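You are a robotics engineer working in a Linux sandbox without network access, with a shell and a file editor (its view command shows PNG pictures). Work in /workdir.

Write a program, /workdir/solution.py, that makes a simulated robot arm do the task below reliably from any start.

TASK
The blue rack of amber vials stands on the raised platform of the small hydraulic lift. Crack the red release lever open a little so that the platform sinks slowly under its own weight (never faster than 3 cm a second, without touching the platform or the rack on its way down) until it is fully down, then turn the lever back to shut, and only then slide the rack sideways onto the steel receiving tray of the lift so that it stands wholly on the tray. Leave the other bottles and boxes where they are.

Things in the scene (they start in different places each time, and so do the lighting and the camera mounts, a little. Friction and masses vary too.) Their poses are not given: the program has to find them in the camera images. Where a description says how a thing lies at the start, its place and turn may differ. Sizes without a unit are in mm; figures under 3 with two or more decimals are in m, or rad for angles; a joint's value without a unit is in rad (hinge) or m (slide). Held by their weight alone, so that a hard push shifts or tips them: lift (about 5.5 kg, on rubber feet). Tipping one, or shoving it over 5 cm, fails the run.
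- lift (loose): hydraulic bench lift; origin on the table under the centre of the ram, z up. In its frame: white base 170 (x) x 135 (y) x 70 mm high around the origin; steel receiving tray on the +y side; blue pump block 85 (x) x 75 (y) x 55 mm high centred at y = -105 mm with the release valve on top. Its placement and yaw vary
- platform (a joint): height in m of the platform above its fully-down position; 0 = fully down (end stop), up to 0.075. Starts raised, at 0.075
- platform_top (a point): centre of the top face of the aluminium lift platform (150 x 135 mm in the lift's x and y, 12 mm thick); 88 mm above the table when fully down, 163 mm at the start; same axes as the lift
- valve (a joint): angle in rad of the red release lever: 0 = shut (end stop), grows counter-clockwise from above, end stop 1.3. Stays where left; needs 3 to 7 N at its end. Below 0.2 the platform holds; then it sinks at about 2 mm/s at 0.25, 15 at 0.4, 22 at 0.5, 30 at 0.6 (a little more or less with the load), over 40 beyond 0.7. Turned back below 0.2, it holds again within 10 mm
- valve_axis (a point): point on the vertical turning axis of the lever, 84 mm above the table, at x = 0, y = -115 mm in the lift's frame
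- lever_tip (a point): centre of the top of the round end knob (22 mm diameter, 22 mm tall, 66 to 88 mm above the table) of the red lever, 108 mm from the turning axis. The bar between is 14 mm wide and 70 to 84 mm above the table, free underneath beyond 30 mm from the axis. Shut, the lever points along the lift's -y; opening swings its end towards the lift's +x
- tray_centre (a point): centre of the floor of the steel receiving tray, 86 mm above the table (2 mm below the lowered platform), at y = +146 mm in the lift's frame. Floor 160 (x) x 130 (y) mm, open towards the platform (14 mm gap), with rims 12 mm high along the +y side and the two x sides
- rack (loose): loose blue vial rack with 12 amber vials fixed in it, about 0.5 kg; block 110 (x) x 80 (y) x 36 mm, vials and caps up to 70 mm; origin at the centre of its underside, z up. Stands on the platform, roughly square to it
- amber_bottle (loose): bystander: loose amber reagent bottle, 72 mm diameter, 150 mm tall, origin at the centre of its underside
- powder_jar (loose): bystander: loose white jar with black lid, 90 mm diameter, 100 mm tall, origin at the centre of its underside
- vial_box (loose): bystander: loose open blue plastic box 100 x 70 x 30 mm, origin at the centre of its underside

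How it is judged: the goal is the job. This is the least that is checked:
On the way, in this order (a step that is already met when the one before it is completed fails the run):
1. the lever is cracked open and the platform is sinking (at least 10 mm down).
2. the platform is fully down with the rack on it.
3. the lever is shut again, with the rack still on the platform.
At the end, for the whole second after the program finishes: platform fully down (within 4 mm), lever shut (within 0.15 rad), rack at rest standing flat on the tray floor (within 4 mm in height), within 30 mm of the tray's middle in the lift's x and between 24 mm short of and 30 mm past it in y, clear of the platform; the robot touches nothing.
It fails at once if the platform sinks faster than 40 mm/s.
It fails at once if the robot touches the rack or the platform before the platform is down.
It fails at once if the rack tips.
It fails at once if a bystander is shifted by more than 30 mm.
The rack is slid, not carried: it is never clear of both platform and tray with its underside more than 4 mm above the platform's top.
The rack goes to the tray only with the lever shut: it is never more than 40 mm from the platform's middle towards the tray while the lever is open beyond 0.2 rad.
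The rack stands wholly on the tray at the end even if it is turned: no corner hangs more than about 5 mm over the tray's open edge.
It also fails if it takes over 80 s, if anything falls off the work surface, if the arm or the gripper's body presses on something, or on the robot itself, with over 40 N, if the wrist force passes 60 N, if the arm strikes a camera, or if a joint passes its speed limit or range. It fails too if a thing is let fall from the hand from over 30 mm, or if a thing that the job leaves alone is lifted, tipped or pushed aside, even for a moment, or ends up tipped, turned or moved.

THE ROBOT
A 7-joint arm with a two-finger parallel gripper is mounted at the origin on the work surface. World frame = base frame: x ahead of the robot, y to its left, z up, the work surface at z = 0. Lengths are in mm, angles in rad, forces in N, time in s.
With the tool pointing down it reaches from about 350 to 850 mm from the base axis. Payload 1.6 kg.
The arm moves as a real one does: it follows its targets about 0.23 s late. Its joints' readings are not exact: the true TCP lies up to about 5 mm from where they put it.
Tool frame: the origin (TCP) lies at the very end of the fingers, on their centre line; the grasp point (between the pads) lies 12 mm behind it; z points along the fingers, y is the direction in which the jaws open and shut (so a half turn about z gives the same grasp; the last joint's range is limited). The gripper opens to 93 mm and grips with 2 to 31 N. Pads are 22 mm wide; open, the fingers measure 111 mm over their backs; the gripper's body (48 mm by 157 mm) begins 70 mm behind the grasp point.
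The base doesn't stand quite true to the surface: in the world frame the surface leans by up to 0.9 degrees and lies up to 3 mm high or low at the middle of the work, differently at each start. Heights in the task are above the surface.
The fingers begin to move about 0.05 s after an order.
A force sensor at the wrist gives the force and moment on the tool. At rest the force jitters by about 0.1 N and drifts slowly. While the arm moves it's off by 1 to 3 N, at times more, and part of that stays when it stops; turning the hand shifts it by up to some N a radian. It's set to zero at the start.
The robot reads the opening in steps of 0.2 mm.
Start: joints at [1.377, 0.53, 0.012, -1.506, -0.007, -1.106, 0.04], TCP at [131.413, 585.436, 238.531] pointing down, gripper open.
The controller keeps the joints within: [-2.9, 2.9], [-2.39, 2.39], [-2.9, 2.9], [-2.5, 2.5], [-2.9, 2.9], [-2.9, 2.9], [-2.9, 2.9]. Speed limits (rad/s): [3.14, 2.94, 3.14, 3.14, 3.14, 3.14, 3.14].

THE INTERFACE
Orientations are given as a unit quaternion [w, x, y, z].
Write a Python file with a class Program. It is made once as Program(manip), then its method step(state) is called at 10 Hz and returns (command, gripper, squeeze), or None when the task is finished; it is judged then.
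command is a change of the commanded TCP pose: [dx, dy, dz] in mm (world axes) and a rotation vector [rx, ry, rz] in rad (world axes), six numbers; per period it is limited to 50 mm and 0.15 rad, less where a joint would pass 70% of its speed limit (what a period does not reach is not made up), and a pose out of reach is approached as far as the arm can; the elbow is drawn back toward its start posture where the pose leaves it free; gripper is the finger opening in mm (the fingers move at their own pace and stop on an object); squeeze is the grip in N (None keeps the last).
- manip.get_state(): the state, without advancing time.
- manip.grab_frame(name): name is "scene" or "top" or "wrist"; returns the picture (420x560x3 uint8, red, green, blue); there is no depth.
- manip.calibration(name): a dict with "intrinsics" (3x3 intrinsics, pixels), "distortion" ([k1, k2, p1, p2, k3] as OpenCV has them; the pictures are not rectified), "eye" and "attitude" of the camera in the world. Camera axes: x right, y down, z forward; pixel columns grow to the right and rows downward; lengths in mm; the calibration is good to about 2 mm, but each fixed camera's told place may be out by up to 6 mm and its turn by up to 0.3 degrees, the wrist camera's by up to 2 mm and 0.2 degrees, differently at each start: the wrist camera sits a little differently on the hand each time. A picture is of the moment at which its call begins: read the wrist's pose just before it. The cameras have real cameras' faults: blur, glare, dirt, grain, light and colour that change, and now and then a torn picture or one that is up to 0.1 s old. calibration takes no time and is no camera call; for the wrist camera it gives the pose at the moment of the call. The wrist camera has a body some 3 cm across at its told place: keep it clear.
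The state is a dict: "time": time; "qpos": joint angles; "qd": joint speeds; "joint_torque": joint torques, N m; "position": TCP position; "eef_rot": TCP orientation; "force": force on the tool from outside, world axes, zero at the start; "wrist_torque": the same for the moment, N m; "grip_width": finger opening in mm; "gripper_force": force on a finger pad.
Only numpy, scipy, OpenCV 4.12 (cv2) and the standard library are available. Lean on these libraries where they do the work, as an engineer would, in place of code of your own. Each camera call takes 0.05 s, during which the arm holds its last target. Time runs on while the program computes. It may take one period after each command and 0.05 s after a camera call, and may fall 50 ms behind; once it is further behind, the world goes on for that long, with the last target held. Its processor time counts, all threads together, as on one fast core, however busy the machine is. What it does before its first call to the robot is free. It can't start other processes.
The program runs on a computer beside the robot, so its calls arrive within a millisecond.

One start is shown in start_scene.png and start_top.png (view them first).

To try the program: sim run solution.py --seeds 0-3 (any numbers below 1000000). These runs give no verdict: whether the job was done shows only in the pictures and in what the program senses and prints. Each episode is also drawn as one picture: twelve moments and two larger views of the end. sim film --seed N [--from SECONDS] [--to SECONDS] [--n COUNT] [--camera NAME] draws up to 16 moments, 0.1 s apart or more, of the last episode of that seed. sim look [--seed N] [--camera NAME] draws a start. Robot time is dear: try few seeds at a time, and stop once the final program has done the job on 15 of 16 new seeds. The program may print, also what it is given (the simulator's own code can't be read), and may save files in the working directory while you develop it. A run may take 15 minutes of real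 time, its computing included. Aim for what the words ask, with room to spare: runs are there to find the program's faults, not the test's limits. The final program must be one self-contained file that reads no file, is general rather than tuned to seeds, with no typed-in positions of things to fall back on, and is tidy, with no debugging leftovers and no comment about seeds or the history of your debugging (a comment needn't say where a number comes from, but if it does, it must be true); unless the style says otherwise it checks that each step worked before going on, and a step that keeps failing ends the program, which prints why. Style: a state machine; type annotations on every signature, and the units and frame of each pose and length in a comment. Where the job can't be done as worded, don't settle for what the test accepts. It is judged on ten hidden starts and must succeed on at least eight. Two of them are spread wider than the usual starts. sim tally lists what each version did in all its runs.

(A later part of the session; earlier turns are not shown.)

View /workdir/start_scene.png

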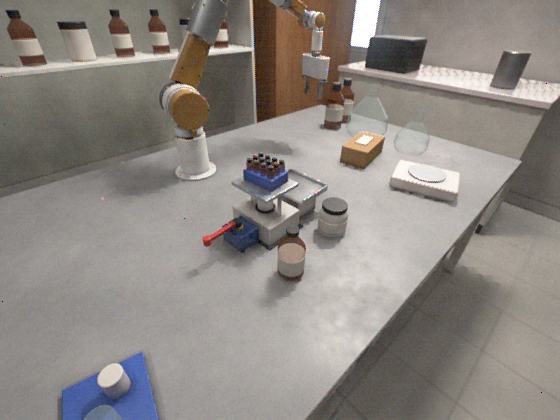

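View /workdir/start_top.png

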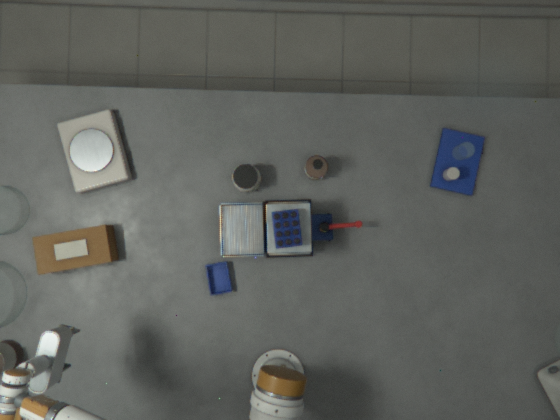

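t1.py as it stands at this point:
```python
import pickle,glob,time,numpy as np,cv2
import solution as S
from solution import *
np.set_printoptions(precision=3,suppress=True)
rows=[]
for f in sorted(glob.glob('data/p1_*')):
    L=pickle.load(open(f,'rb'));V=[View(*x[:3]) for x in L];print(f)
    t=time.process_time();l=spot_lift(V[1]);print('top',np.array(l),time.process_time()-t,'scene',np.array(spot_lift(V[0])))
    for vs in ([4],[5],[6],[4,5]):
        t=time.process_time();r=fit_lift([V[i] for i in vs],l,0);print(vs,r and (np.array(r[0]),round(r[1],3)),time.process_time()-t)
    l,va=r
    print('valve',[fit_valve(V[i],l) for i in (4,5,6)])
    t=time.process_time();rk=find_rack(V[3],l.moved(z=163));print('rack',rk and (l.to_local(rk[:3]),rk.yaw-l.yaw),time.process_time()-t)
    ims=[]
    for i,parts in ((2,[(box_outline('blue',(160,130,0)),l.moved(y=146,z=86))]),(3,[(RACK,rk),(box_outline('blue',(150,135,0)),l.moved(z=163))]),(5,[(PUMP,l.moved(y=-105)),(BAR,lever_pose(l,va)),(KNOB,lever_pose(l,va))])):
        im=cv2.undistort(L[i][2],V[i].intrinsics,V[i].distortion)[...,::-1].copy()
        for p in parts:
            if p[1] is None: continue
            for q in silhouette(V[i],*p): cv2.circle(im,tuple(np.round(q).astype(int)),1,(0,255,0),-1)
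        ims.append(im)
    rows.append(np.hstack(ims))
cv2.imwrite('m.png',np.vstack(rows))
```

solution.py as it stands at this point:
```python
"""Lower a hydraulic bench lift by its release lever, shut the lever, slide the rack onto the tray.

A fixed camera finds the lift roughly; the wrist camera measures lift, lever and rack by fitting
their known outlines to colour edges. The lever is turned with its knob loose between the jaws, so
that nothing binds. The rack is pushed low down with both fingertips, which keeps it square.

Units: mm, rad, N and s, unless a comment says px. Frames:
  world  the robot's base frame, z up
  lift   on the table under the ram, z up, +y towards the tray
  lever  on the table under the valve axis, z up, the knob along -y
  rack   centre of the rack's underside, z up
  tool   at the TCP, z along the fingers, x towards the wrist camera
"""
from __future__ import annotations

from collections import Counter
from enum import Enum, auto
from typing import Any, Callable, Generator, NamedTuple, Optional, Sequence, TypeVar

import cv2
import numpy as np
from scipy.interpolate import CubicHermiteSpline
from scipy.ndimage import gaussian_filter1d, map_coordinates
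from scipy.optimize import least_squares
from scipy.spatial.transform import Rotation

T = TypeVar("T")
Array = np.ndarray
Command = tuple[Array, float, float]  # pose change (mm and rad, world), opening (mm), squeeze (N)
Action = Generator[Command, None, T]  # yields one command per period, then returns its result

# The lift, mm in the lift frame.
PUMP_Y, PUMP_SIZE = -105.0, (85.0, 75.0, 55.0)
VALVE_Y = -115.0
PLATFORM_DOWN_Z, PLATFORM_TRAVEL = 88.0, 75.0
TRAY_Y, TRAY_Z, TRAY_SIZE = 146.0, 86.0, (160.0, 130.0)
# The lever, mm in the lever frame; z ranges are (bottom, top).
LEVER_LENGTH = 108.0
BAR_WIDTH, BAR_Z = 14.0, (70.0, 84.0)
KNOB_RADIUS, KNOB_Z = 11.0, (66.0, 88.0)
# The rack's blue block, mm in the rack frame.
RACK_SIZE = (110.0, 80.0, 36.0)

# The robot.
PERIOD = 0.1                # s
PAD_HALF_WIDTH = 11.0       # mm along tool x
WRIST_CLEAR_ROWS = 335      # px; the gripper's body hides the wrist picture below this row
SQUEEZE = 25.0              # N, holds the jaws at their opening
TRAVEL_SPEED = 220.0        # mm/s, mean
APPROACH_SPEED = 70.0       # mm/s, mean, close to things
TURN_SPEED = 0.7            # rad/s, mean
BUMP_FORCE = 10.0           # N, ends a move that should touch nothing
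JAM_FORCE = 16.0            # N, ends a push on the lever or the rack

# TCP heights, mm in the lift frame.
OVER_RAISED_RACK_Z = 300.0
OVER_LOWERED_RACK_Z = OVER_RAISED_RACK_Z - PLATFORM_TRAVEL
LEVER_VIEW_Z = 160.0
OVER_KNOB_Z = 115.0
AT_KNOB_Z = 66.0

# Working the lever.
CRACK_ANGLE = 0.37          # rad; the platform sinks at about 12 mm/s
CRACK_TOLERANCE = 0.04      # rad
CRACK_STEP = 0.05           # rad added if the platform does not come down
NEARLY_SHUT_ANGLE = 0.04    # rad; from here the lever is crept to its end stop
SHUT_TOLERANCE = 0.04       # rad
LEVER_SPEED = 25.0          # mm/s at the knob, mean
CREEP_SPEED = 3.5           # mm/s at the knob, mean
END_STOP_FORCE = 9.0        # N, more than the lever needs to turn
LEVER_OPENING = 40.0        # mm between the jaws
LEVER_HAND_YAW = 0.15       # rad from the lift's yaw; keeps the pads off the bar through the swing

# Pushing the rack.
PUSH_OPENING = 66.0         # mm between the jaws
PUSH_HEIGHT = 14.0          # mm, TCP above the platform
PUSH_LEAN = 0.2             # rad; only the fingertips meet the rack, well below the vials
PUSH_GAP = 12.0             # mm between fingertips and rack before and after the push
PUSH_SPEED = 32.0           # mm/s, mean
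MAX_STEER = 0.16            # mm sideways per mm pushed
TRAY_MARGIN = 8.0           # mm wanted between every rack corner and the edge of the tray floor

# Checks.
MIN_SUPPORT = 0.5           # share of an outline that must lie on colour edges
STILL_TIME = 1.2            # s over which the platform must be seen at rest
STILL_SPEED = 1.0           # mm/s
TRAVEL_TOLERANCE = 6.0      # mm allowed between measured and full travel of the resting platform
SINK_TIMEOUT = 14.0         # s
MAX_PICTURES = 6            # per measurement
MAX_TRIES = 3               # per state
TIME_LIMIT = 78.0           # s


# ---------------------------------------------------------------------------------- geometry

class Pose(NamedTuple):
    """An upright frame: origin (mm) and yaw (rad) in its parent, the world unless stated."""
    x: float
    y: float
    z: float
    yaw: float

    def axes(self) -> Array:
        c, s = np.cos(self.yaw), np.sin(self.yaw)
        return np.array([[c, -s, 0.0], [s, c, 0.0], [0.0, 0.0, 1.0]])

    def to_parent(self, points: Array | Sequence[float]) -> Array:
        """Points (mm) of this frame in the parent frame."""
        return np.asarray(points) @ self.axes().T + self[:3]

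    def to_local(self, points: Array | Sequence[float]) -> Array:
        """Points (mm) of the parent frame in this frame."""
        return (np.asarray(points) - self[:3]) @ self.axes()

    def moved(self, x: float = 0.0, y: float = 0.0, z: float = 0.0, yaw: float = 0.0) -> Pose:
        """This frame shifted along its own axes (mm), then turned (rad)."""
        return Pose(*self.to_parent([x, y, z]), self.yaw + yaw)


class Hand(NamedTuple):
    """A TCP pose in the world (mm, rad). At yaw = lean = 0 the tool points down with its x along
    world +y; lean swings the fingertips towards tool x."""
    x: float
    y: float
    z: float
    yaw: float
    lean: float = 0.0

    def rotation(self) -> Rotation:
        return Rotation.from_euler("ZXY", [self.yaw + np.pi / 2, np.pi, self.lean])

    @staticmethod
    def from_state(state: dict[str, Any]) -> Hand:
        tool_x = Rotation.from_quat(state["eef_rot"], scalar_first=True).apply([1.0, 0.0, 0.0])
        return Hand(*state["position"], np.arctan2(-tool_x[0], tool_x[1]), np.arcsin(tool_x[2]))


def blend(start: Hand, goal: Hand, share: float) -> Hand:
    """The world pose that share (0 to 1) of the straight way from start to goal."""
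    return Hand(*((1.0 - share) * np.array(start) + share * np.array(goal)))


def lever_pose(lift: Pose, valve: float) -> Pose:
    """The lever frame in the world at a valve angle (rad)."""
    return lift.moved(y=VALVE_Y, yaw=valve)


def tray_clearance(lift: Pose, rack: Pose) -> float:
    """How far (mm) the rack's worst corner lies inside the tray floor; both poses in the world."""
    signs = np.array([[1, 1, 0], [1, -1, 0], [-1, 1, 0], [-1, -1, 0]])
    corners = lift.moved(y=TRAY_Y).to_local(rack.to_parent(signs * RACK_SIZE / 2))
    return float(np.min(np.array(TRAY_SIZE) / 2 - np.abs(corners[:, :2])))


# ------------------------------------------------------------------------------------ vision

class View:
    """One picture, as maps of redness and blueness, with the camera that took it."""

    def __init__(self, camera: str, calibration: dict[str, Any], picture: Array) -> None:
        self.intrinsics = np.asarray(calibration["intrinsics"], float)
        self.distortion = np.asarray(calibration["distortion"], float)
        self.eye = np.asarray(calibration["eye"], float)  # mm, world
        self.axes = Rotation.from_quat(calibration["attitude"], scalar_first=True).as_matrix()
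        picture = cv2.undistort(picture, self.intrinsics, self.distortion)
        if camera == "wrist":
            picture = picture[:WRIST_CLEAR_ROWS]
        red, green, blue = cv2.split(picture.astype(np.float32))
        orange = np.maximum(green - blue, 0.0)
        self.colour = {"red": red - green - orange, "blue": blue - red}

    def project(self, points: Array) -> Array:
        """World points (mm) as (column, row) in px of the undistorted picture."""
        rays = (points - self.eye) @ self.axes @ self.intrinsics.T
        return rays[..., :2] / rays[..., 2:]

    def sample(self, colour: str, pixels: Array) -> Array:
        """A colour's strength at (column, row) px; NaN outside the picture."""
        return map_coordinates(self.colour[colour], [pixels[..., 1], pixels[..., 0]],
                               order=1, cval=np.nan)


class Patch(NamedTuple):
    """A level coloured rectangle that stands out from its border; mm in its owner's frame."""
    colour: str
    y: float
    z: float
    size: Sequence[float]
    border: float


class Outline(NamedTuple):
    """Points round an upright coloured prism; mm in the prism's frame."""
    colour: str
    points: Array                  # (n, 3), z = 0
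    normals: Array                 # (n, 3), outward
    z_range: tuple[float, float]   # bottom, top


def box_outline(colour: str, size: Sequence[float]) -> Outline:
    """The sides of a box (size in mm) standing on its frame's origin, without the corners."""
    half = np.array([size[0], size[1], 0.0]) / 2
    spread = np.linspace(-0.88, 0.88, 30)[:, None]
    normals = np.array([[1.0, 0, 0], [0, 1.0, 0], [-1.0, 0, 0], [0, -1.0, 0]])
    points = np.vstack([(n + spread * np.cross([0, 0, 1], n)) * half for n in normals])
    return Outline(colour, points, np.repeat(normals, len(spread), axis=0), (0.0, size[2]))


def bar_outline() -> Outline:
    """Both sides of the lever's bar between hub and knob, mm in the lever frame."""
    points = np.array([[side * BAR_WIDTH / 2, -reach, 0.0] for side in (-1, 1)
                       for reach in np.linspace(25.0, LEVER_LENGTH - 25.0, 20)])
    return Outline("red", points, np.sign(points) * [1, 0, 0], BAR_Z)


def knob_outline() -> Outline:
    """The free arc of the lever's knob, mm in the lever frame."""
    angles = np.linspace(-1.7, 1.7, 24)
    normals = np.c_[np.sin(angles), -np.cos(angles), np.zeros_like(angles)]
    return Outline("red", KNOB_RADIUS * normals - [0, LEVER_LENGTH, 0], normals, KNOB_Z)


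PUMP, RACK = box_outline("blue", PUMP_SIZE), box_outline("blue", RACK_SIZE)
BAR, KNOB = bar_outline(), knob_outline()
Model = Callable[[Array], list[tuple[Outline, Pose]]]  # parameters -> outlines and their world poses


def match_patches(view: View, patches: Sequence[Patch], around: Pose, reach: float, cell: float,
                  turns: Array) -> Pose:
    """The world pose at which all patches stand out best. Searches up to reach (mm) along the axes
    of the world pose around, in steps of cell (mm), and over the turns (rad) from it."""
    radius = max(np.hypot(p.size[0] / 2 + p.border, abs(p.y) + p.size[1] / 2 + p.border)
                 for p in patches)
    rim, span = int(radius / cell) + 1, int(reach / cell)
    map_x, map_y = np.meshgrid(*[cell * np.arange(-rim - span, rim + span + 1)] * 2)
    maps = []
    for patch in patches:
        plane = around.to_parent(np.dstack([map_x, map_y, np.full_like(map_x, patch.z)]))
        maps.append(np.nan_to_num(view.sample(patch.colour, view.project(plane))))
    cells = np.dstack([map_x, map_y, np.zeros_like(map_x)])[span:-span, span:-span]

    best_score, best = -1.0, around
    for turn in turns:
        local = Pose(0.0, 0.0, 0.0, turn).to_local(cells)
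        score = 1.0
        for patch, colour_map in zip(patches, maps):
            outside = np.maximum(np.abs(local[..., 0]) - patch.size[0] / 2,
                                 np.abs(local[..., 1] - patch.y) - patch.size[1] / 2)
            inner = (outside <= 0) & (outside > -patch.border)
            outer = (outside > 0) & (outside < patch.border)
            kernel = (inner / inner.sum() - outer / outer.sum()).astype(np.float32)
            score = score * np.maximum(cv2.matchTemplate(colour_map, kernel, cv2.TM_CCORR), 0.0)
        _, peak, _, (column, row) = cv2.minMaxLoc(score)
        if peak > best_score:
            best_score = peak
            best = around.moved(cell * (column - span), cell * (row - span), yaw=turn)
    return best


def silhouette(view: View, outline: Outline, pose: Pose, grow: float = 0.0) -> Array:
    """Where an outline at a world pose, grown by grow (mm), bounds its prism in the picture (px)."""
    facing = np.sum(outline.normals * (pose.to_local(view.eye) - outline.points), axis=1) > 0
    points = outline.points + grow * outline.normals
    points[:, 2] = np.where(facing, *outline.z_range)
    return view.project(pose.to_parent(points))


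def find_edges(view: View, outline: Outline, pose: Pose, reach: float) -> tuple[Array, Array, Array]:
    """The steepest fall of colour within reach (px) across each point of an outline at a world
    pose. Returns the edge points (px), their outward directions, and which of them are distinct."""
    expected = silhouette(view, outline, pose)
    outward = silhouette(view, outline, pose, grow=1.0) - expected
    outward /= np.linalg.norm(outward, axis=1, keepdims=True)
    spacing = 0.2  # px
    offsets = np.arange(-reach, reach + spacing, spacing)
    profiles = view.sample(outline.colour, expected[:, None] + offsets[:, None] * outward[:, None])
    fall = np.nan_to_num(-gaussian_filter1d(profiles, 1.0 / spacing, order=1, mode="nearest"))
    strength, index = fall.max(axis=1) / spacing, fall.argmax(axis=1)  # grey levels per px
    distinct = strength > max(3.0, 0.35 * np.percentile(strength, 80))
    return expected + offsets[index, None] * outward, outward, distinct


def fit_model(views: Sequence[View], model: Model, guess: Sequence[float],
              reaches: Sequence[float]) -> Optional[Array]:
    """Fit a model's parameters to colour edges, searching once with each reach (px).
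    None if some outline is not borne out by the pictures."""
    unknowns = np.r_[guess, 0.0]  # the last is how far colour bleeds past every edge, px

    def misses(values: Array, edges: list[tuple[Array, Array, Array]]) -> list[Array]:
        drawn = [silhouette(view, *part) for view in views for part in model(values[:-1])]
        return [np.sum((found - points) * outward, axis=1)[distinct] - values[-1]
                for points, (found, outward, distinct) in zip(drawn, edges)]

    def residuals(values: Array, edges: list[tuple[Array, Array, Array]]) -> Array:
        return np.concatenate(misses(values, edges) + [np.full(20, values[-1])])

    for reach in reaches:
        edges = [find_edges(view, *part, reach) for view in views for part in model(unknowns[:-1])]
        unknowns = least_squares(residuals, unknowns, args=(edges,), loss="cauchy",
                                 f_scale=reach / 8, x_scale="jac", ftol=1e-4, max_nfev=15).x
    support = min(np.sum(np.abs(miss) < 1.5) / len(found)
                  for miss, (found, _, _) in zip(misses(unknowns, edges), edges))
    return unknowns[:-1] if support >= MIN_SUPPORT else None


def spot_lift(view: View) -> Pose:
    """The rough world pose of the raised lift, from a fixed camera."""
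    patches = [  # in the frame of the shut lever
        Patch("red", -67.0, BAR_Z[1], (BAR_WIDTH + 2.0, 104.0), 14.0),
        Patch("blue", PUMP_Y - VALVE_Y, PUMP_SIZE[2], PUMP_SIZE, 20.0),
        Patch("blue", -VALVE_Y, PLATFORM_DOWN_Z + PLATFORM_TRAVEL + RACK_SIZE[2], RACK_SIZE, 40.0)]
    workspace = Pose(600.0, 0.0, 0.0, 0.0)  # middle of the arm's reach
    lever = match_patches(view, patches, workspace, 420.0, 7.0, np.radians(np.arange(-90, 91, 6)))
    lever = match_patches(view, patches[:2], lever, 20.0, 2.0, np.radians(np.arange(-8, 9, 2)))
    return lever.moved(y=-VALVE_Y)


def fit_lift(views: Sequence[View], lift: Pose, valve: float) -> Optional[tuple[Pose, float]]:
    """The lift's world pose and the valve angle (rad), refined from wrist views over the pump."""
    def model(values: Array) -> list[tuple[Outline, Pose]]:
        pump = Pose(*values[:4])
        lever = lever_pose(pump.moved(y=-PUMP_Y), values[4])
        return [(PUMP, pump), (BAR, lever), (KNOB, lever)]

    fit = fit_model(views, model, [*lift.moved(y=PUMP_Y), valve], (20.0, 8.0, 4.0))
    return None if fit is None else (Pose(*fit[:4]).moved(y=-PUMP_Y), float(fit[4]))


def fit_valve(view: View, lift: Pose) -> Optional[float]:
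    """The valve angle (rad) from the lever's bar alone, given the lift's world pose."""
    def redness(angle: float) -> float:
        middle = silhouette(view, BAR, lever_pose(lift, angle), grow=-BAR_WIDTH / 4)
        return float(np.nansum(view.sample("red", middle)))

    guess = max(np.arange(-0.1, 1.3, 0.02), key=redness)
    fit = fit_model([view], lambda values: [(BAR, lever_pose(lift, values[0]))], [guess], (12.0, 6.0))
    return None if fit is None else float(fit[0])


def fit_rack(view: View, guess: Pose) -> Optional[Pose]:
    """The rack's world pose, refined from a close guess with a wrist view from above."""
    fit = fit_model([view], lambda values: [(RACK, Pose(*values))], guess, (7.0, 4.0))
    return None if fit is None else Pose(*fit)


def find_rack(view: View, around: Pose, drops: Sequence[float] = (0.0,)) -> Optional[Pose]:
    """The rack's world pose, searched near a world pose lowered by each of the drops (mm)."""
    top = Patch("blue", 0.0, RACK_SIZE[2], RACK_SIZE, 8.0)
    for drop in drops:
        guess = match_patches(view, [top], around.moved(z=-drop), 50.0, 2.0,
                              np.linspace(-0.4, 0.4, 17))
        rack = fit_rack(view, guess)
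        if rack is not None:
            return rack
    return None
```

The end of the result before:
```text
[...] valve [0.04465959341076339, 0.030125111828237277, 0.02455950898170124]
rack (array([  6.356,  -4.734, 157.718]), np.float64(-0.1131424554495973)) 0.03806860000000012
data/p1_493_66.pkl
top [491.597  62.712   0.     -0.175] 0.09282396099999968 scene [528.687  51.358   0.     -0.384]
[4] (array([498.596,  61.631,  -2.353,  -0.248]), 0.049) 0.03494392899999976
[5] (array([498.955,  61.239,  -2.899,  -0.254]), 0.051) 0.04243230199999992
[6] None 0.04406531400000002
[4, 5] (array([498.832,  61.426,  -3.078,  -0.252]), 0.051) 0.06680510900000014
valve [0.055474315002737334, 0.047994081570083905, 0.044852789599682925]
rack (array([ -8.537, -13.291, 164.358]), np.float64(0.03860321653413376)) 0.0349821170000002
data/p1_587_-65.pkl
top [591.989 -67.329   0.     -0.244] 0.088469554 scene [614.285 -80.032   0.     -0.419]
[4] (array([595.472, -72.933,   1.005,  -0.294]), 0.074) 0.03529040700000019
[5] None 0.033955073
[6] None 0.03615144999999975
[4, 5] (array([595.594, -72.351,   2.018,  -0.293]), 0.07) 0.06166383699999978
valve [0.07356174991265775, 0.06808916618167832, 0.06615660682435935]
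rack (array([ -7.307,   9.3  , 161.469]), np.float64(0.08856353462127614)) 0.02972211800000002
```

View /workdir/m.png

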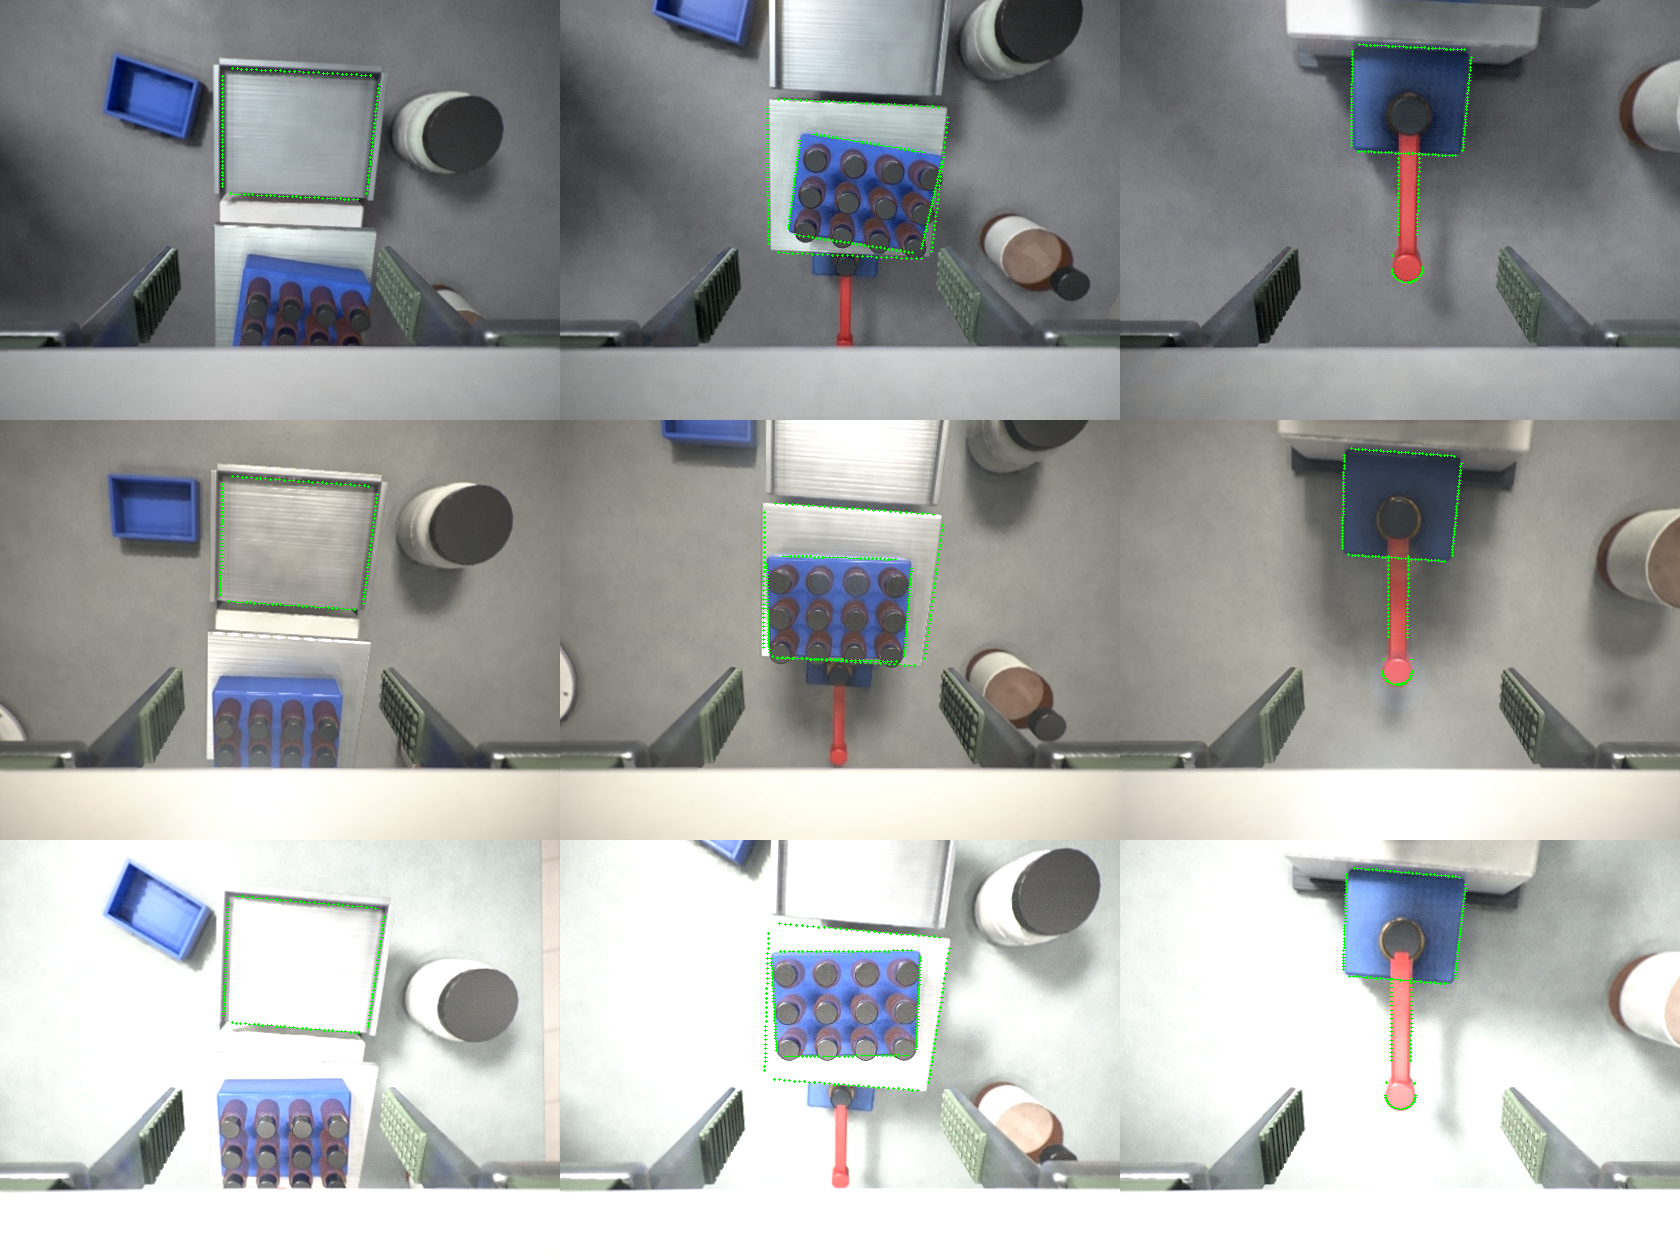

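```bash
cd /workdir; python3 - <<'E'
s=open('solution.py').read()
s=s[:s.index('def spot_lift')]
s=s.replace('''BAR, KNOB = bar_outline(), knob_outline()
''','''BAR, KNOB = bar_outline(), knob_outline()
# In the frame of the shut lever.
LEVER_PATCH = Patch("red", -67.0, BAR_Z[1], (BAR_WIDTH + 2.0, 104.0), 14.0)
PUMP_PATCH = Patch("blue", PUMP_Y - VALVE_Y, PUMP_SIZE[2], PUMP_SIZE, 20.0)
RAISED_RACK_PATCH = Patch("blue", -VALVE_Y, PLATFORM_UP_Z + RACK_SIZE[2], RACK_SIZE, 40.0)
# In the rack frame.
RACK_RIM_PATCH = Patch("blue", 0.0, RACK_SIZE[2], RACK_SIZE, 8.0)

''').replace('''PLATFORM_DOWN_Z, PLATFORM_TRAVEL = 88.0, 75.0
''','''PLATFORM_DOWN_Z, PLATFORM_UP_Z = 88.0, 163.0
PLATFORM_TRAVEL = PLATFORM_UP_Z - PLATFORM_DOWN_Z
''')
s+='''def contrast(view: View, outline: Outline, pose: Pose) -> float:
    """How much more colour lies just inside an outline at a world pose than just outside."""
    inside, outside = (view.sample(outline.colour, silhouette(view, outline, pose, grow))
                       for grow in (-2.5, 2.5))
    return float(np.nansum(inside - outside))


def spot_lift(view: View) -> Pose:
    """The rough world pose of the raised lift, from the top camera."""
    workspace = Pose(600.0, 0.0, 0.0, 0.0)  # middle of the arm's reach
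    lever = match_patches(view, [LEVER_PATCH, PUMP_PATCH, RAISED_RACK_PATCH], workspace, 450.0, 7.0,
                          np.radians(np.arange(-90, 91, 6)))
    return align_lift(view, lever.moved(y=-VALVE_Y))


def align_lift(view: View, lift: Pose) -> Pose:
    """A rough world pose of the lift, improved by taking the lever to be about shut."""
    lever = match_patches(view, [LEVER_PATCH, PUMP_PATCH], lever_pose(lift, 0.0), 40.0, 2.0,
                          np.radians(np.arange(-10, 11, 2)))
    return lever.moved(y=-VALVE_Y)


def fit_lift(views: Sequence[View], lift: Pose, valve: float) -> Optional[tuple[Pose, float]]:
    """The lift's world pose and the valve angle (rad), refined from wrist views over the pump."""
    def model(values: Array) -> list[tuple[Outline, Pose]]:
        pump = Pose(*values[:4])
        lever = lever_pose(pump.moved(y=-PUMP_Y), values[4])
        return [(PUMP, pump), (BAR, lever), (KNOB, lever)]

    fit = fit_model(views, model, [*lift.moved(y=PUMP_Y), valve], (12.0, 7.0, 4.0))
    return None if fit is None else (Pose(*fit[:4]).moved(y=-PUMP_Y), float(fit[4]))


def fit_valve(view: View, lift: Pose) -> Optional[float]:
    """The valve angle (rad) from the direction of the lever's bar, given the lift's world pose."""
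    def model(values: Array) -> list[tuple[Outline, Pose]]:
        return [(BAR, lever_pose(lift, values[0]).moved(x=values[1]))]

    guess = max(np.arange(-0.1, 1.3, 0.02), key=lambda a: contrast(view, BAR, lever_pose(lift, a)))
    fit = fit_model([view], model, [guess, 0.0], (12.0, 6.0))
    return None if fit is None else float(fit[0])


def fit_rack(view: View, guess: Pose) -> Optional[Pose]:
    """The rack's world pose, refined from a close guess with a wrist view from above."""
    fit = fit_model([view], lambda values: [(RACK, Pose(*values))], guess, (7.0, 4.0))
    return None if fit is None else Pose(*fit)


def find_rack(view: View, around: Pose, reach: float) -> Optional[Pose]:
    """The rack's world pose, searched within reach (mm) of a world pose and at its height."""
    turns = np.linspace(-0.5, 0.5, 21)
    return fit_rack(view, match_patches(view, [RACK_RIM_PATCH], around, reach, 2.0, turns))


def find_sinking_rack(view: View, raised: Pose) -> Optional[Pose]:
    """The rack's world pose, searched straight below its raised world pose."""
    poses = [raised.moved(z=-drop) for drop in np.arange(0.0, PLATFORM_TRAVEL + 10.0, 5.0)]
    return fit_rack(view, max(poses, key=lambda pose: contrast(view, RACK, pose)))


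# ------------------------------------------------------------------------------------ motion

class StepFailed(Exception):
    """A step did not do what it should; the message says why."""


class Robot:
    """Force-guarded moves and camera measurements, each an Action spread over control periods."""

    def __init__(self, manip: Any) -> None:
        self.manip = manip
        self.state: dict[str, Any] = manip.get_state()
        self.target = Hand.from_state(self.state)  # the commanded TCP pose, world
        self.opening = float(self.state["grip_width"])  # mm

    def command(self, target: Hand) -> Command:
        """The command that takes the commanded TCP to a world pose."""
        turn = (target.rotation() * self.target.rotation().inv()).as_rotvec()
        change = np.r_[np.subtract(target[:3], self.target[:3]), turn]
        self.target = target
        return change, self.opening, SQUEEZE

    def wait(self, duration: float) -> Action[None]:
        """Hold still for a duration (s)."""
        for _ in range(round(duration / PERIOD)):
            yield self.command(self.target)

    def settle(self) -> Action[None]:
        """Let the arm catch up with its target."""
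        yield from self.wait(0.4)
        for _ in range(8):
            if np.max(np.abs(self.state["qd"])) < 0.008:
                return
            yield from self.wait(PERIOD)

    def follow(self, path: Callable[[float], Hand], duration: float, force_limit: float,
               free_force: Optional[Array] = None) -> Action[bool]:
        """Ease along a path of world poses, from share 0 to 1, in a duration (s). Stops and returns
        False if the force differs by force_limit (N) from free_force (world; default: as it is)."""
        free_force = self.state["force"] if free_force is None else free_force
        for phase in np.linspace(0.0, 1.0, max(3, int(np.ceil(duration / PERIOD))) + 1)[1:]:
            if np.linalg.norm(self.state["force"] - free_force) > force_limit:
                yield self.command(Hand(*self.state["position"], *self.target[3:]))
                return False
            yield self.command(path(phase * phase * (3.0 - 2.0 * phase)))
        return True

    def move(self, goal: Hand, speed: float, force_limit: float = BUMP_FORCE) -> Action[None]:
        """Go straight to a world pose at a mean speed (mm/s); a force_limit (N) reached fails."""
        start = self.target
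        change = np.subtract(goal, start)
        duration = max(np.linalg.norm(change[:3]) / speed, np.linalg.norm(change[3:]) / TURN_SPEED)
        if duration < 0.005:
            return
        if not (yield from self.follow(lambda s: blend(start, goal, s), duration + 0.2, force_limit)):
            raise StepFailed("the hand bumped into something")

    def travel(self, goal: Hand) -> Action[None]:
        """Go up, across and down to a world pose, and come to rest there."""
        height = max(self.target.z, goal.z)
        for waypoint in (self.target._replace(z=height), goal._replace(z=height), goal):
            yield from self.move(waypoint, TRAVEL_SPEED)
        yield from self.settle()
        actual = Hand.from_state(self.state)
        error = np.subtract(actual, goal)
        if np.linalg.norm(error[:3]) > 4.0 or np.linalg.norm(error[3:]) > 0.05:
            self.target = actual
            raise StepFailed("the arm did not reach its goal")

    def swing_round_base(self, goal: Hand) -> Action[None]:
        """Rise to the height of a distant world pose and reach it on an arc round the base."""
        yield from self.move(self.target._replace(z=goal.z), TRAVEL_SPEED)
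        start = self.target
        begin, end = complex(start.x, start.y), complex(goal.x, goal.y)

        def path(share: float) -> Hand:
            point = begin * (end / begin) ** share
            return blend(start, goal, share)._replace(x=point.real, y=point.imag)

        if not (yield from self.follow(path, abs(end - begin) / TRAVEL_SPEED, BUMP_FORCE)):
            raise StepFailed("the hand bumped into something")

    def look(self, camera: str) -> View:
        calibration = self.manip.calibration(camera)
        return View(camera, calibration, self.manip.grab_frame(camera))

    def measure(self, what: str, fit: Callable[[View], Optional[T]]) -> Action[T]:
        """The fit to the first wrist picture that gives one."""
        for _ in range(MAX_PICTURES):
            result = fit(self.look("wrist"))
            yield from self.wait(PERIOD)
            if result is not None:
                return result
        raise StepFailed(f"cannot make out {what}")

    def measure_twice(self, what: str, fit: Callable[[View], Optional[T]],
                      tolerance: float | Sequence[float]) -> Action[T]:
        """A fit on which two pictures in a row agree within a tolerance (in the fit's units)."""
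        previous = yield from self.measure(what, fit)
        for _ in range(MAX_PICTURES):
            result = yield from self.measure(what, fit)
            if np.all(np.abs(np.subtract(result, previous)) <= tolerance):
                return result
            previous = result
        raise StepFailed(f"the pictures of {what} disagree")


# ------------------------------------------------------------------------------ state machine

class State(Enum):
    FIND_LIFT = auto()
    MEASURE_RACK = auto()
    MEASURE_LIFT = auto()
    CRACK_VALVE = auto()
    WATCH_DESCENT = auto()
    SHUT_VALVE = auto()
    INSPECT_RACK = auto()
    PUSH_RACK = auto()
    DONE = auto()


class Program:
    """Each state acts, checks the outcome, and returns the next state or raises StepFailed."""

    lift: Pose          # world
    raised_rack: Pose   # world, before the platform sinks
    rack: Pose          # world, as last seen or pushed

    def __init__(self, manip: Any) -> None:
        cv2.setNumThreads(1)
        self.robot = Robot(manip)
        self.valve = 0.0                # rad, as last seen
        self.jaws_angle = 0.0           # rad about the valve axis, of the middle of the jaws
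        self.crack_angle = CRACK_ANGLE  # rad
        self.state = State.FIND_LIFT
        self.machine = self.run()

    def step(self, state: dict[str, Any]) -> Optional[Command]:
        self.robot.state = state
        if state["time"] > TIME_LIMIT:
            print(f"Giving up: out of time in {self.state.name}")
            return None
        return next(self.machine, None)

    def run(self) -> Action[None]:
        handlers: dict[State, Callable[[], Action[State]]] = {
            State.FIND_LIFT: self.find_lift,
            State.MEASURE_RACK: self.measure_rack,
            State.MEASURE_LIFT: self.measure_lift,
            State.CRACK_VALVE: self.crack_valve,
            State.WATCH_DESCENT: self.watch_descent,
            State.SHUT_VALVE: self.shut_valve,
            State.INSPECT_RACK: self.inspect_rack,
            State.PUSH_RACK: self.push_rack}
        retry_from = {
            State.MEASURE_RACK: State.FIND_LIFT,
            State.WATCH_DESCENT: State.CRACK_VALVE,
            State.PUSH_RACK: State.INSPECT_RACK}
        failures: Counter[State] = Counter()
        while self.state is not State.DONE:
            try:
                self.state = yield from handlers[self.state]()
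            except StepFailed as failure:
                failures[self.state] += 1
                if failures[self.state] == MAX_TRIES:
                    print(f"Giving up in {self.state.name}: {failure}")
                    return
                print(f"Trying again after {self.state.name}: {failure}")
                self.state = retry_from.get(self.state, self.state)

    # States.

    def find_lift(self) -> Action[State]:
        """Find the lift from the top camera and bring the hand over it."""
        first = spot_lift(self.robot.look("top"))
        yield from self.robot.wait(PERIOD)
        self.lift = spot_lift(self.robot.look("top"))
        if np.linalg.norm(self.lift.to_local(first[:3])) > 15.0:
            raise StepFailed("the top camera's pictures of the lift disagree")
        yield from self.robot.swing_round_base(self.viewpoint(self.lift, OVER_RAISED_RACK_Z))
        return State.MEASURE_RACK

    def measure_rack(self) -> Action[State]:
        """Measure the raised rack, as the reference for the platform's travel."""
        yield from self.locate_rack(self.lift.moved(z=PLATFORM_UP_Z), OVER_RAISED_RACK_Z)
        self.raised_rack = self.rack
        return State.MEASURE_LIFT

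    def measure_lift(self) -> Action[State]:
        """Measure lift and lever from two heights over the pump block."""
        robot = self.robot
        yield from robot.travel(self.viewpoint(self.lift.moved(y=LEVER_VIEW_Y), OVER_RAISED_RACK_Z))
        lift, valve = yield from robot.measure(
            "the lift", lambda view: fit_lift([view], align_lift(view, self.lift), 0.0))
        high_view = robot.last_view
        yield from robot.travel(self.viewpoint(lift.moved(y=LEVER_VIEW_Y), LEVER_VIEW_Z))
        lift, valve = yield from robot.measure(
            "the lift", lambda view: fit_lift([high_view, view], lift, valve))
        rack_offset = lift.moved(z=PLATFORM_UP_Z).to_local(self.raised_rack[:3])
        if not -SHUT_TOLERANCE < valve < HOLD_ANGLE or np.any(np.abs(rack_offset) > [40, 40, 12]):
            raise StepFailed("the measured lift, lever and rack do not fit together")
        self.lift, self.valve = lift, valve
        return State.CRACK_VALVE

    def crack_valve(self) -> Action[State]:
        """Turn the lever just far enough for the platform to sink slowly."""
        yield from self.straddle_knob()
        yield from self.turn_lever(self.crack_angle, LEVER_SPEED, JAM_FORCE)
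        yield from self.leave_knob()
        if abs(self.valve - self.crack_angle) > CRACK_TOLERANCE:
            raise StepFailed(f"the lever is at {self.valve:.2f} rad, not {self.crack_angle:.2f}")
        return State.WATCH_DESCENT

    def watch_descent(self) -> Action[State]:
        """Watch the rack from above until it is at rest at the end of the platform's travel."""
        robot = self.robot
        robot.opening = FULL_OPENING
        yield from robot.travel(self.viewpoint(self.raised_rack, OVER_RAISED_RACK_Z))
        deadline = robot.state["time"] + SINK_TIMEOUT
        times: list[float] = []
        drops: list[float] = []  # mm below the raised pose
        while robot.state["time"] < deadline:
            self.rack = yield from robot.measure(
                "the rack", lambda view: find_sinking_rack(view, self.raised_rack))
            times.append(robot.state["time"])
            drops.append(self.raised_rack.z - self.rack.z)
            first = np.searchsorted(times, times[-1] - STILL_TIME) - 1
            if first < 0 or abs(theilslopes(drops[first:], times[first:]).slope) > STILL_SPEED:
                continue
            if abs(np.median(drops[first:]) - PLATFORM_TRAVEL) < TRAVEL_TOLERANCE:
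                return State.SHUT_VALVE
            if np.median(drops[first:]) < PLATFORM_TRAVEL / 2:
                break
        self.crack_angle += CRACK_STEP
        raise StepFailed(f"the platform sank {drops[-1]:.0f} mm, not {PLATFORM_TRAVEL:.0f}")

    def shut_valve(self) -> Action[State]:
        """Turn the lever back, creeping up to its end stop so as not to shove the lift."""
        yield from self.straddle_knob()
        if self.valve > NEARLY_SHUT_ANGLE:
            yield from self.turn_lever(NEARLY_SHUT_ANGLE, LEVER_SPEED, JAM_FORCE)
        if self.valve > 0.0:
            yield from self.turn_lever(0.0, CREEP_SPEED, END_STOP_FORCE)
        yield from self.leave_knob()
        if self.valve > SHUT_TOLERANCE:
            raise StepFailed(f"the lever is still {self.valve:.2f} rad open")
        return State.INSPECT_RACK

    def inspect_rack(self) -> Action[State]:
        """Measure the lowered rack and decide whether it needs a push."""
        yield from self.locate_rack(self.rack, OVER_LOWERED_RACK_Z)
        return State.DONE if self.rack_is_on_tray() else State.PUSH_RACK

    def push_rack(self) -> Action[State]:
        """Slide the rack along a gentle curve that ends square in the middle of the tray."""
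        robot = self.robot
        x, y, _ = self.lift.to_local(self.rack[:3])
        distance = TRAY_Y - y
        if distance < 5.0:
            raise StepFailed("the rack is badly placed on the tray, with no room to push it further")
        sideways = np.clip(-x, -MAX_STEER * distance, MAX_STEER * distance)
        track = CubicHermiteSpline([y, TRAY_Y], [x, x + sideways],  # lift x over lift y, mm
                                   [-np.tan(self.rack.yaw - self.lift.yaw), 0.0])
        floor = (self.rack.z - self.lift.z + PLATFORM_DOWN_Z) / 2  # mm, lift frame

        def rack_at(share: float) -> Pose:
            along = y + share * distance
            return self.lift.moved(float(track(along)), along, floor, -np.arctan(track(along, 1)))

        def hand_at(share: float, gap: float = 0.0) -> Hand:
            behind = RACK_SIZE[1] / 2 + PAD_HALF_WIDTH + gap
            return Hand(*rack_at(share).moved(y=-behind, z=PUSH_HEIGHT), PUSH_LEAN)

        robot.opening = PUSH_OPENING
        start = hand_at(0.0, PUSH_GAP)
        yield from robot.travel(start._replace(z=robot.target.z))
        yield from robot.move(start, APPROACH_SPEED)
        unhindered = yield from robot.follow(
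            lambda share: hand_at(0.0, PUSH_GAP * (1.0 - share)), 2 * PUSH_GAP / PUSH_SPEED, JAM_FORCE)
        if unhindered:
            unhindered = yield from robot.follow(hand_at, distance / PUSH_SPEED, JAM_FORCE)
        yield from robot.settle()
        fingers = Pose(*robot.target[:4])
        self.rack = fingers.moved(y=RACK_SIZE[1] / 2 + PAD_HALF_WIDTH, z=-PUSH_HEIGHT)
        yield from robot.move(Hand(*fingers.moved(y=-PUSH_GAP), PUSH_LEAN), PUSH_SPEED, np.inf)
        yield from self.locate_rack(self.rack, OVER_LOWERED_RACK_Z)
        if not self.rack_is_on_tray():
            raise StepFailed("the rack is not wholly on the tray" if unhindered else "the rack jammed")
        return State.DONE

    # Parts shared by the states.

    def viewpoint(self, over: Pose, height: float) -> Hand:
        """The world TCP pose, square to the lift and at a height (mm) in its frame, that puts the
        wrist camera straight above a world pose."""
        robot = self.robot
        state, eye = robot.manip.get_state(), robot.manip.calibration("wrist")["eye"]
        tool = Rotation.from_quat(state["eef_rot"], scalar_first=True)
        hand = Hand(over.x, over.y, self.lift.z + height, self.lift.yaw)
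        offset = (hand.rotation() * tool.inv()).apply(eye - state["position"])
        return hand._replace(x=over.x - offset[0], y=over.y - offset[1])

    def locate_rack(self, expected: Pose, height: float) -> Action[None]:
        """Find the rack near a world pose, then measure it from straight above, where the vials
        hide the least of its edges. The TCP is held at a height (mm) in the lift frame."""
        robot = self.robot
        yield from robot.move(robot.target._replace(z=self.lift.z + height), TRAVEL_SPEED)
        robot.opening = FULL_OPENING
        yield from robot.travel(self.viewpoint(expected, height))
        rough = yield from robot.measure("the rack", lambda view: find_rack(view, expected))
        if np.hypot(rough.x - expected.x, rough.y - expected.y) > 6.0:
            yield from robot.travel(self.viewpoint(rough, height))
        self.rack = yield from robot.measure_twice(
            "the rack", lambda view: fit_rack(view, find_rack(view, rough)), (1.0, 1.0, 1.5, 0.02))

    def rack_is_on_tray(self) -> bool:
        return (tray_clearance(self.lift, self.rack) > TRAY_MARGIN
                and abs(self.rack.z - self.lift.z - TRAY_Z) < HEIGHT_TOLERANCE)

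    def hand_at_knob(self, angle: float, height: float = AT_KNOB_Z) -> Hand:
        """The world TCP pose that centres the jaws on the knob of a lever at an angle (rad), at a
        height (mm) in the lift frame."""
        knob = lever_pose(self.lift, angle).to_parent([0.0, -LEVER_LENGTH, height])
        return Hand(*knob, self.lift.yaw + LEVER_HAND_YAW)

    def read_valve(self) -> Action[None]:
        self.valve = yield from self.robot.measure_twice(
            "the lever", lambda view: fit_valve(view, self.lift), 0.015)

    def straddle_knob(self) -> Action[None]:
        """Lower the part-open jaws round the knob without touching it."""
        robot = self.robot
        robot.opening = LEVER_OPENING
        self.jaws_angle = self.valve
        yield from robot.travel(self.hand_at_knob(self.valve, OVER_KNOB_Z))
        yield from self.read_valve()
        if abs(self.valve - self.jaws_angle) > CRACK_TOLERANCE:
            raise StepFailed("the lever is not where it was last seen")
        yield from robot.move(self.hand_at_knob(self.jaws_angle), APPROACH_SPEED)
        yield from robot.settle()
        self.free_force = robot.state["force"]

    def turn_lever(self, angle: float, speed: float, force_limit: float) -> Action[None]:
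        """Push the straddled knob towards an angle (rad) at a mean speed (mm/s), stopping early at
        force_limit (N), and see where the lever has got to."""
        play = (LEVER_OPENING / 2 - KNOB_RADIUS) / LEVER_LENGTH  # rad before a pad meets the knob
        start = self.jaws_angle
        swing = angle + np.sign(angle - self.valve) * play - start

        def path(share: float) -> Hand:
            self.jaws_angle = start + share * swing
            return self.hand_at_knob(self.jaws_angle)

        yield from self.robot.follow(path, abs(swing) * LEVER_LENGTH / speed, force_limit,
                                     self.free_force)
        yield from self.robot.settle()
        yield from self.read_valve()

    def leave_knob(self) -> Action[None]:
        """Take the pad off the knob, then lift the jaws clear."""
        yield from self.robot.move(self.hand_at_knob(self.valve), APPROACH_SPEED, np.inf)
        yield from self.robot.move(self.hand_at_knob(self.valve, OVER_KNOB_Z), APPROACH_SPEED,
                                   JAM_FORCE)
'''
s=s.replace('''def find_rack(view: View, around: Pose, reach: float) -> Optional[Pose]:
    """The rack's world pose, searched within reach (mm) of a world pose and at its height."""
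    turns = np.linspace(-0.5, 0.5, 21)
    return fit_rack(view, match_patches(view, [RACK_RIM_PATCH], around, reach, 2.0, turns))
''','''def find_rack(view: View, around: Pose) -> Pose:
    """The rack's rough world pose, searched near a world pose and at its height."""
    return match_patches(view, [RACK_RIM_PATCH], around, 60.0, 2.0, np.linspace(-0.5, 0.5, 21))
''')
s=s.replace('''        return View(camera, calibration, self.manip.grab_frame(camera))
''','''        self.last_view = View(camera, calibration, self.manip.grab_frame(camera))
        return self.last_view
''').replace('''spread over control periods."""

''','''spread over control periods."""

    last_view: View

''').replace('''    rack: Pose          # world, as last seen or pushed
''','''    rack: Pose          # world, as last seen or pushed
    free_force: Array   # N, world; the wrist force with the jaws clear of the knob
''')
s=s.replace("from scipy.spatial.transform import Rotation\n","from scipy.spatial.transform import Rotation\nfrom scipy.stats import theilslopes\n")
s=s.replace("SQUEEZE = 25.0 ","FULL_OPENING = 93.0         # mm; keeps the fingers out of the wrist camera's way\nSQUEEZE = 25.0 ")
s=s.replace("self.opening = float(self.state[\"grip_width\"])  # mm","self.opening = FULL_OPENING  # mm")
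s=s.replace("# Working the lever.\n","# Working the lever.\nLEVER_VIEW_Y = -125.0       # mm, lift frame; from above here the platform hides none of the pump\nHOLD_ANGLE = 0.2            # rad; below this the platform holds\n")
s=s.replace("SINK_TIMEOUT =","HEIGHT_TOLERANCE = 12.0     # mm allowed between the rack's measured height and what it stands on\nSINK_TIMEOUT =")
s=s.replace('''        if not -SHUT_TOLERANCE < valve < HOLD_ANGLE or np.any(np.abs(rack_offset) > [40, 40, 12]):
''','''        on_platform = np.all(np.abs(rack_offset) < [40.0, 40.0, HEIGHT_TOLERANCE])
        if not (on_platform and -SHUT_TOLERANCE < valve < HOLD_ANGLE):
''')
s=s.replace('''                self.state = retry_from.get(self.state, self.state)
''','''                self.state = retry_from.get(self.state, self.state)
        x, y, _ = self.lift.moved(y=TRAY_Y).to_local(self.rack[:3])
        print(f"Done: lever at {self.valve:.2f} rad, rack {self.raised_rack.z - self.rack.z:.0f} mm "
              f"lower and ({x:.0f}, {y:.0f}) mm from the tray's middle")
''')
open('solution.py','w').write(s)
E
cat > dbg_tail.py <<'E'

import pickle
np.set_printoptions(precision=3,suppress=True,linewidth=200)
_P=Program
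class _M:
    def __init__(s,m): s.m=m; s.log=[]; s.tag=''
    def get_state(s): return s.m.get_state()
    def calibration(s,n): return s.m.calibration(n)
    def grab_frame(s,n):
        c=s.m.calibration(n); st=s.m.get_state(); im=s.m.grab_frame(n); s.log.append((n,c,im,st,s.tag)); return im
class Program(_P):
    def __init__(s,m):
        s.M=_M(m); super().__init__(s.M); s.prev=s.state; s.tr=[]; s.pk=0; s.lv=0; s.dr=[]
    def step(s,st):
        s.M.tag=s.state.name
        r=super().step(st)
        s.tr.append((st,s.state.name,tuple(s.robot.target))); s.pk=max(s.pk,np.linalg.norm(st['force']))
        if s.valve!=s.lv: print(f"   t={st['time']:.1f} valve {s.valve:.3f} jaws {s.jaws_angle:.3f} w {st['grip_width']:.1f} F",st['force'],'q7 %.2f'%st['qpos'][6]); s.lv=s.valve
        if s.state is State.WATCH_DESCENT: s.dr.append((st['time'],s.raised_rack.z-s.rack.z))
        if s.state!=s.prev:
            print(f"{st['time']:.1f} end {s.prev.name} peakF {s.pk:.1f} lift",np.array(s.lift),'rack',(s.lift.to_local(s.rack[:3]),round(float(s.rack.yaw-s.lift.yaw),3)) if hasattr(s,'rack') else '')
            if s.prev is State.WATCH_DESCENT: print('   drops',' '.join(f'{t:.1f}:{d:.1f}' for t,d in [x for x in s.dr if x[1]][::2]))
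            s.prev=s.state; s.pk=0
        if r is None:
            pickle.dump((s.M.log,s.tr,tuple(s.lift),tuple(s.rack)),open(f'/workdir/data/r_{s.lift.x:.0f}_{s.lift.y:.0f}.pkl','wb'))
        return r
E
cat > t1.py <<'E'
import pickle,glob,time,numpy as np,cv2
from solution import *
np.set_printoptions(precision=3,suppress=True)
h=Hand(0,0,0,0.3,0.2);print(h.rotation().as_matrix(),Hand.from_state(dict(position=[0,0,0],eef_rot=h.rotation().as_quat(scalar_first=True))))
for f in sorted(glob.glob('data/p1_*')):
    L=pickle.load(open(f,'rb'));V=[View(*x[:3]) for x in L];print(f)
    l=spot_lift(V[1])
    for vs in ([4],[5],[6],[4,5]):
        r=fit_lift([V[i] for i in vs],align_lift(V[vs[0]],l),0);print(vs,r and (np.array(r[0]),round(r[1],3)))
    print('valve',[fit_valve(V[i],r[0]) for i in (4,5,6)], fit_rack(V[3],find_rack(V[3],l.moved(z=163))))
E
python3 t1.py
```

```text
[[-0.29   0.955 -0.059]
 [ 0.936  0.296  0.19 ]
 [ 0.199  0.    -0.98 ]] Hand(x=0, y=0, z=0, yaw=np.float64(0.30000000000000004), lean=np.float64(0.19999999999999998))
data/p1_490_-18.pkl
[4] (array([506.819, -35.371,  -8.557,   0.273]), 0.028)
[5] None
[6] None
[4, 5] (array([505.913, -29.664,   3.885,   0.261]), 0.033)
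valve [0.03487695390337942, 0.03607934592380341, 0.03527530459570099] Pose(x=np.float64(513.2841246234053), y=np.float64(-32.63402522564636), z=np.float64(161.61197589003982), yaw=np.float64(0.14755281695062586))
data/p1_493_66.pkl
[4] (array([498.57 ,  61.622,  -2.256,  -0.248]), 0.049)
[5] (array([499.007,  61.201,  -2.809,  -0.254]), 0.051)
[6] None
[4, 5] (array([498.82 ,  61.446,  -3.033,  -0.251]), 0.05)
valve [0.057242349303122844, 0.055467878868635, 0.05502320785163125] Pose(x=np.float64(487.2788608318721), y=np.float64(50.6846277725942), z=np.float64(161.2098840077466), yaw=np.float64(-0.2136597872883705))
data/p1_587_-65.pkl
[4] (array([595.549, -72.971,   1.053,  -0.295]), 0.075)
[5] None
[6] None
[4, 5] (array([595.569, -72.372,   2.022,  -0.293]), 0.07)
valve [0.07218493606013604, 0.0761544545196845, 0.07683030727990571] Pose(x=np.float64(591.2976680358448), y=np.float64(-61.33817690759599), z=np.float64(163.50198101270075), yaw=np.float64(-0.20521454999558655))
```

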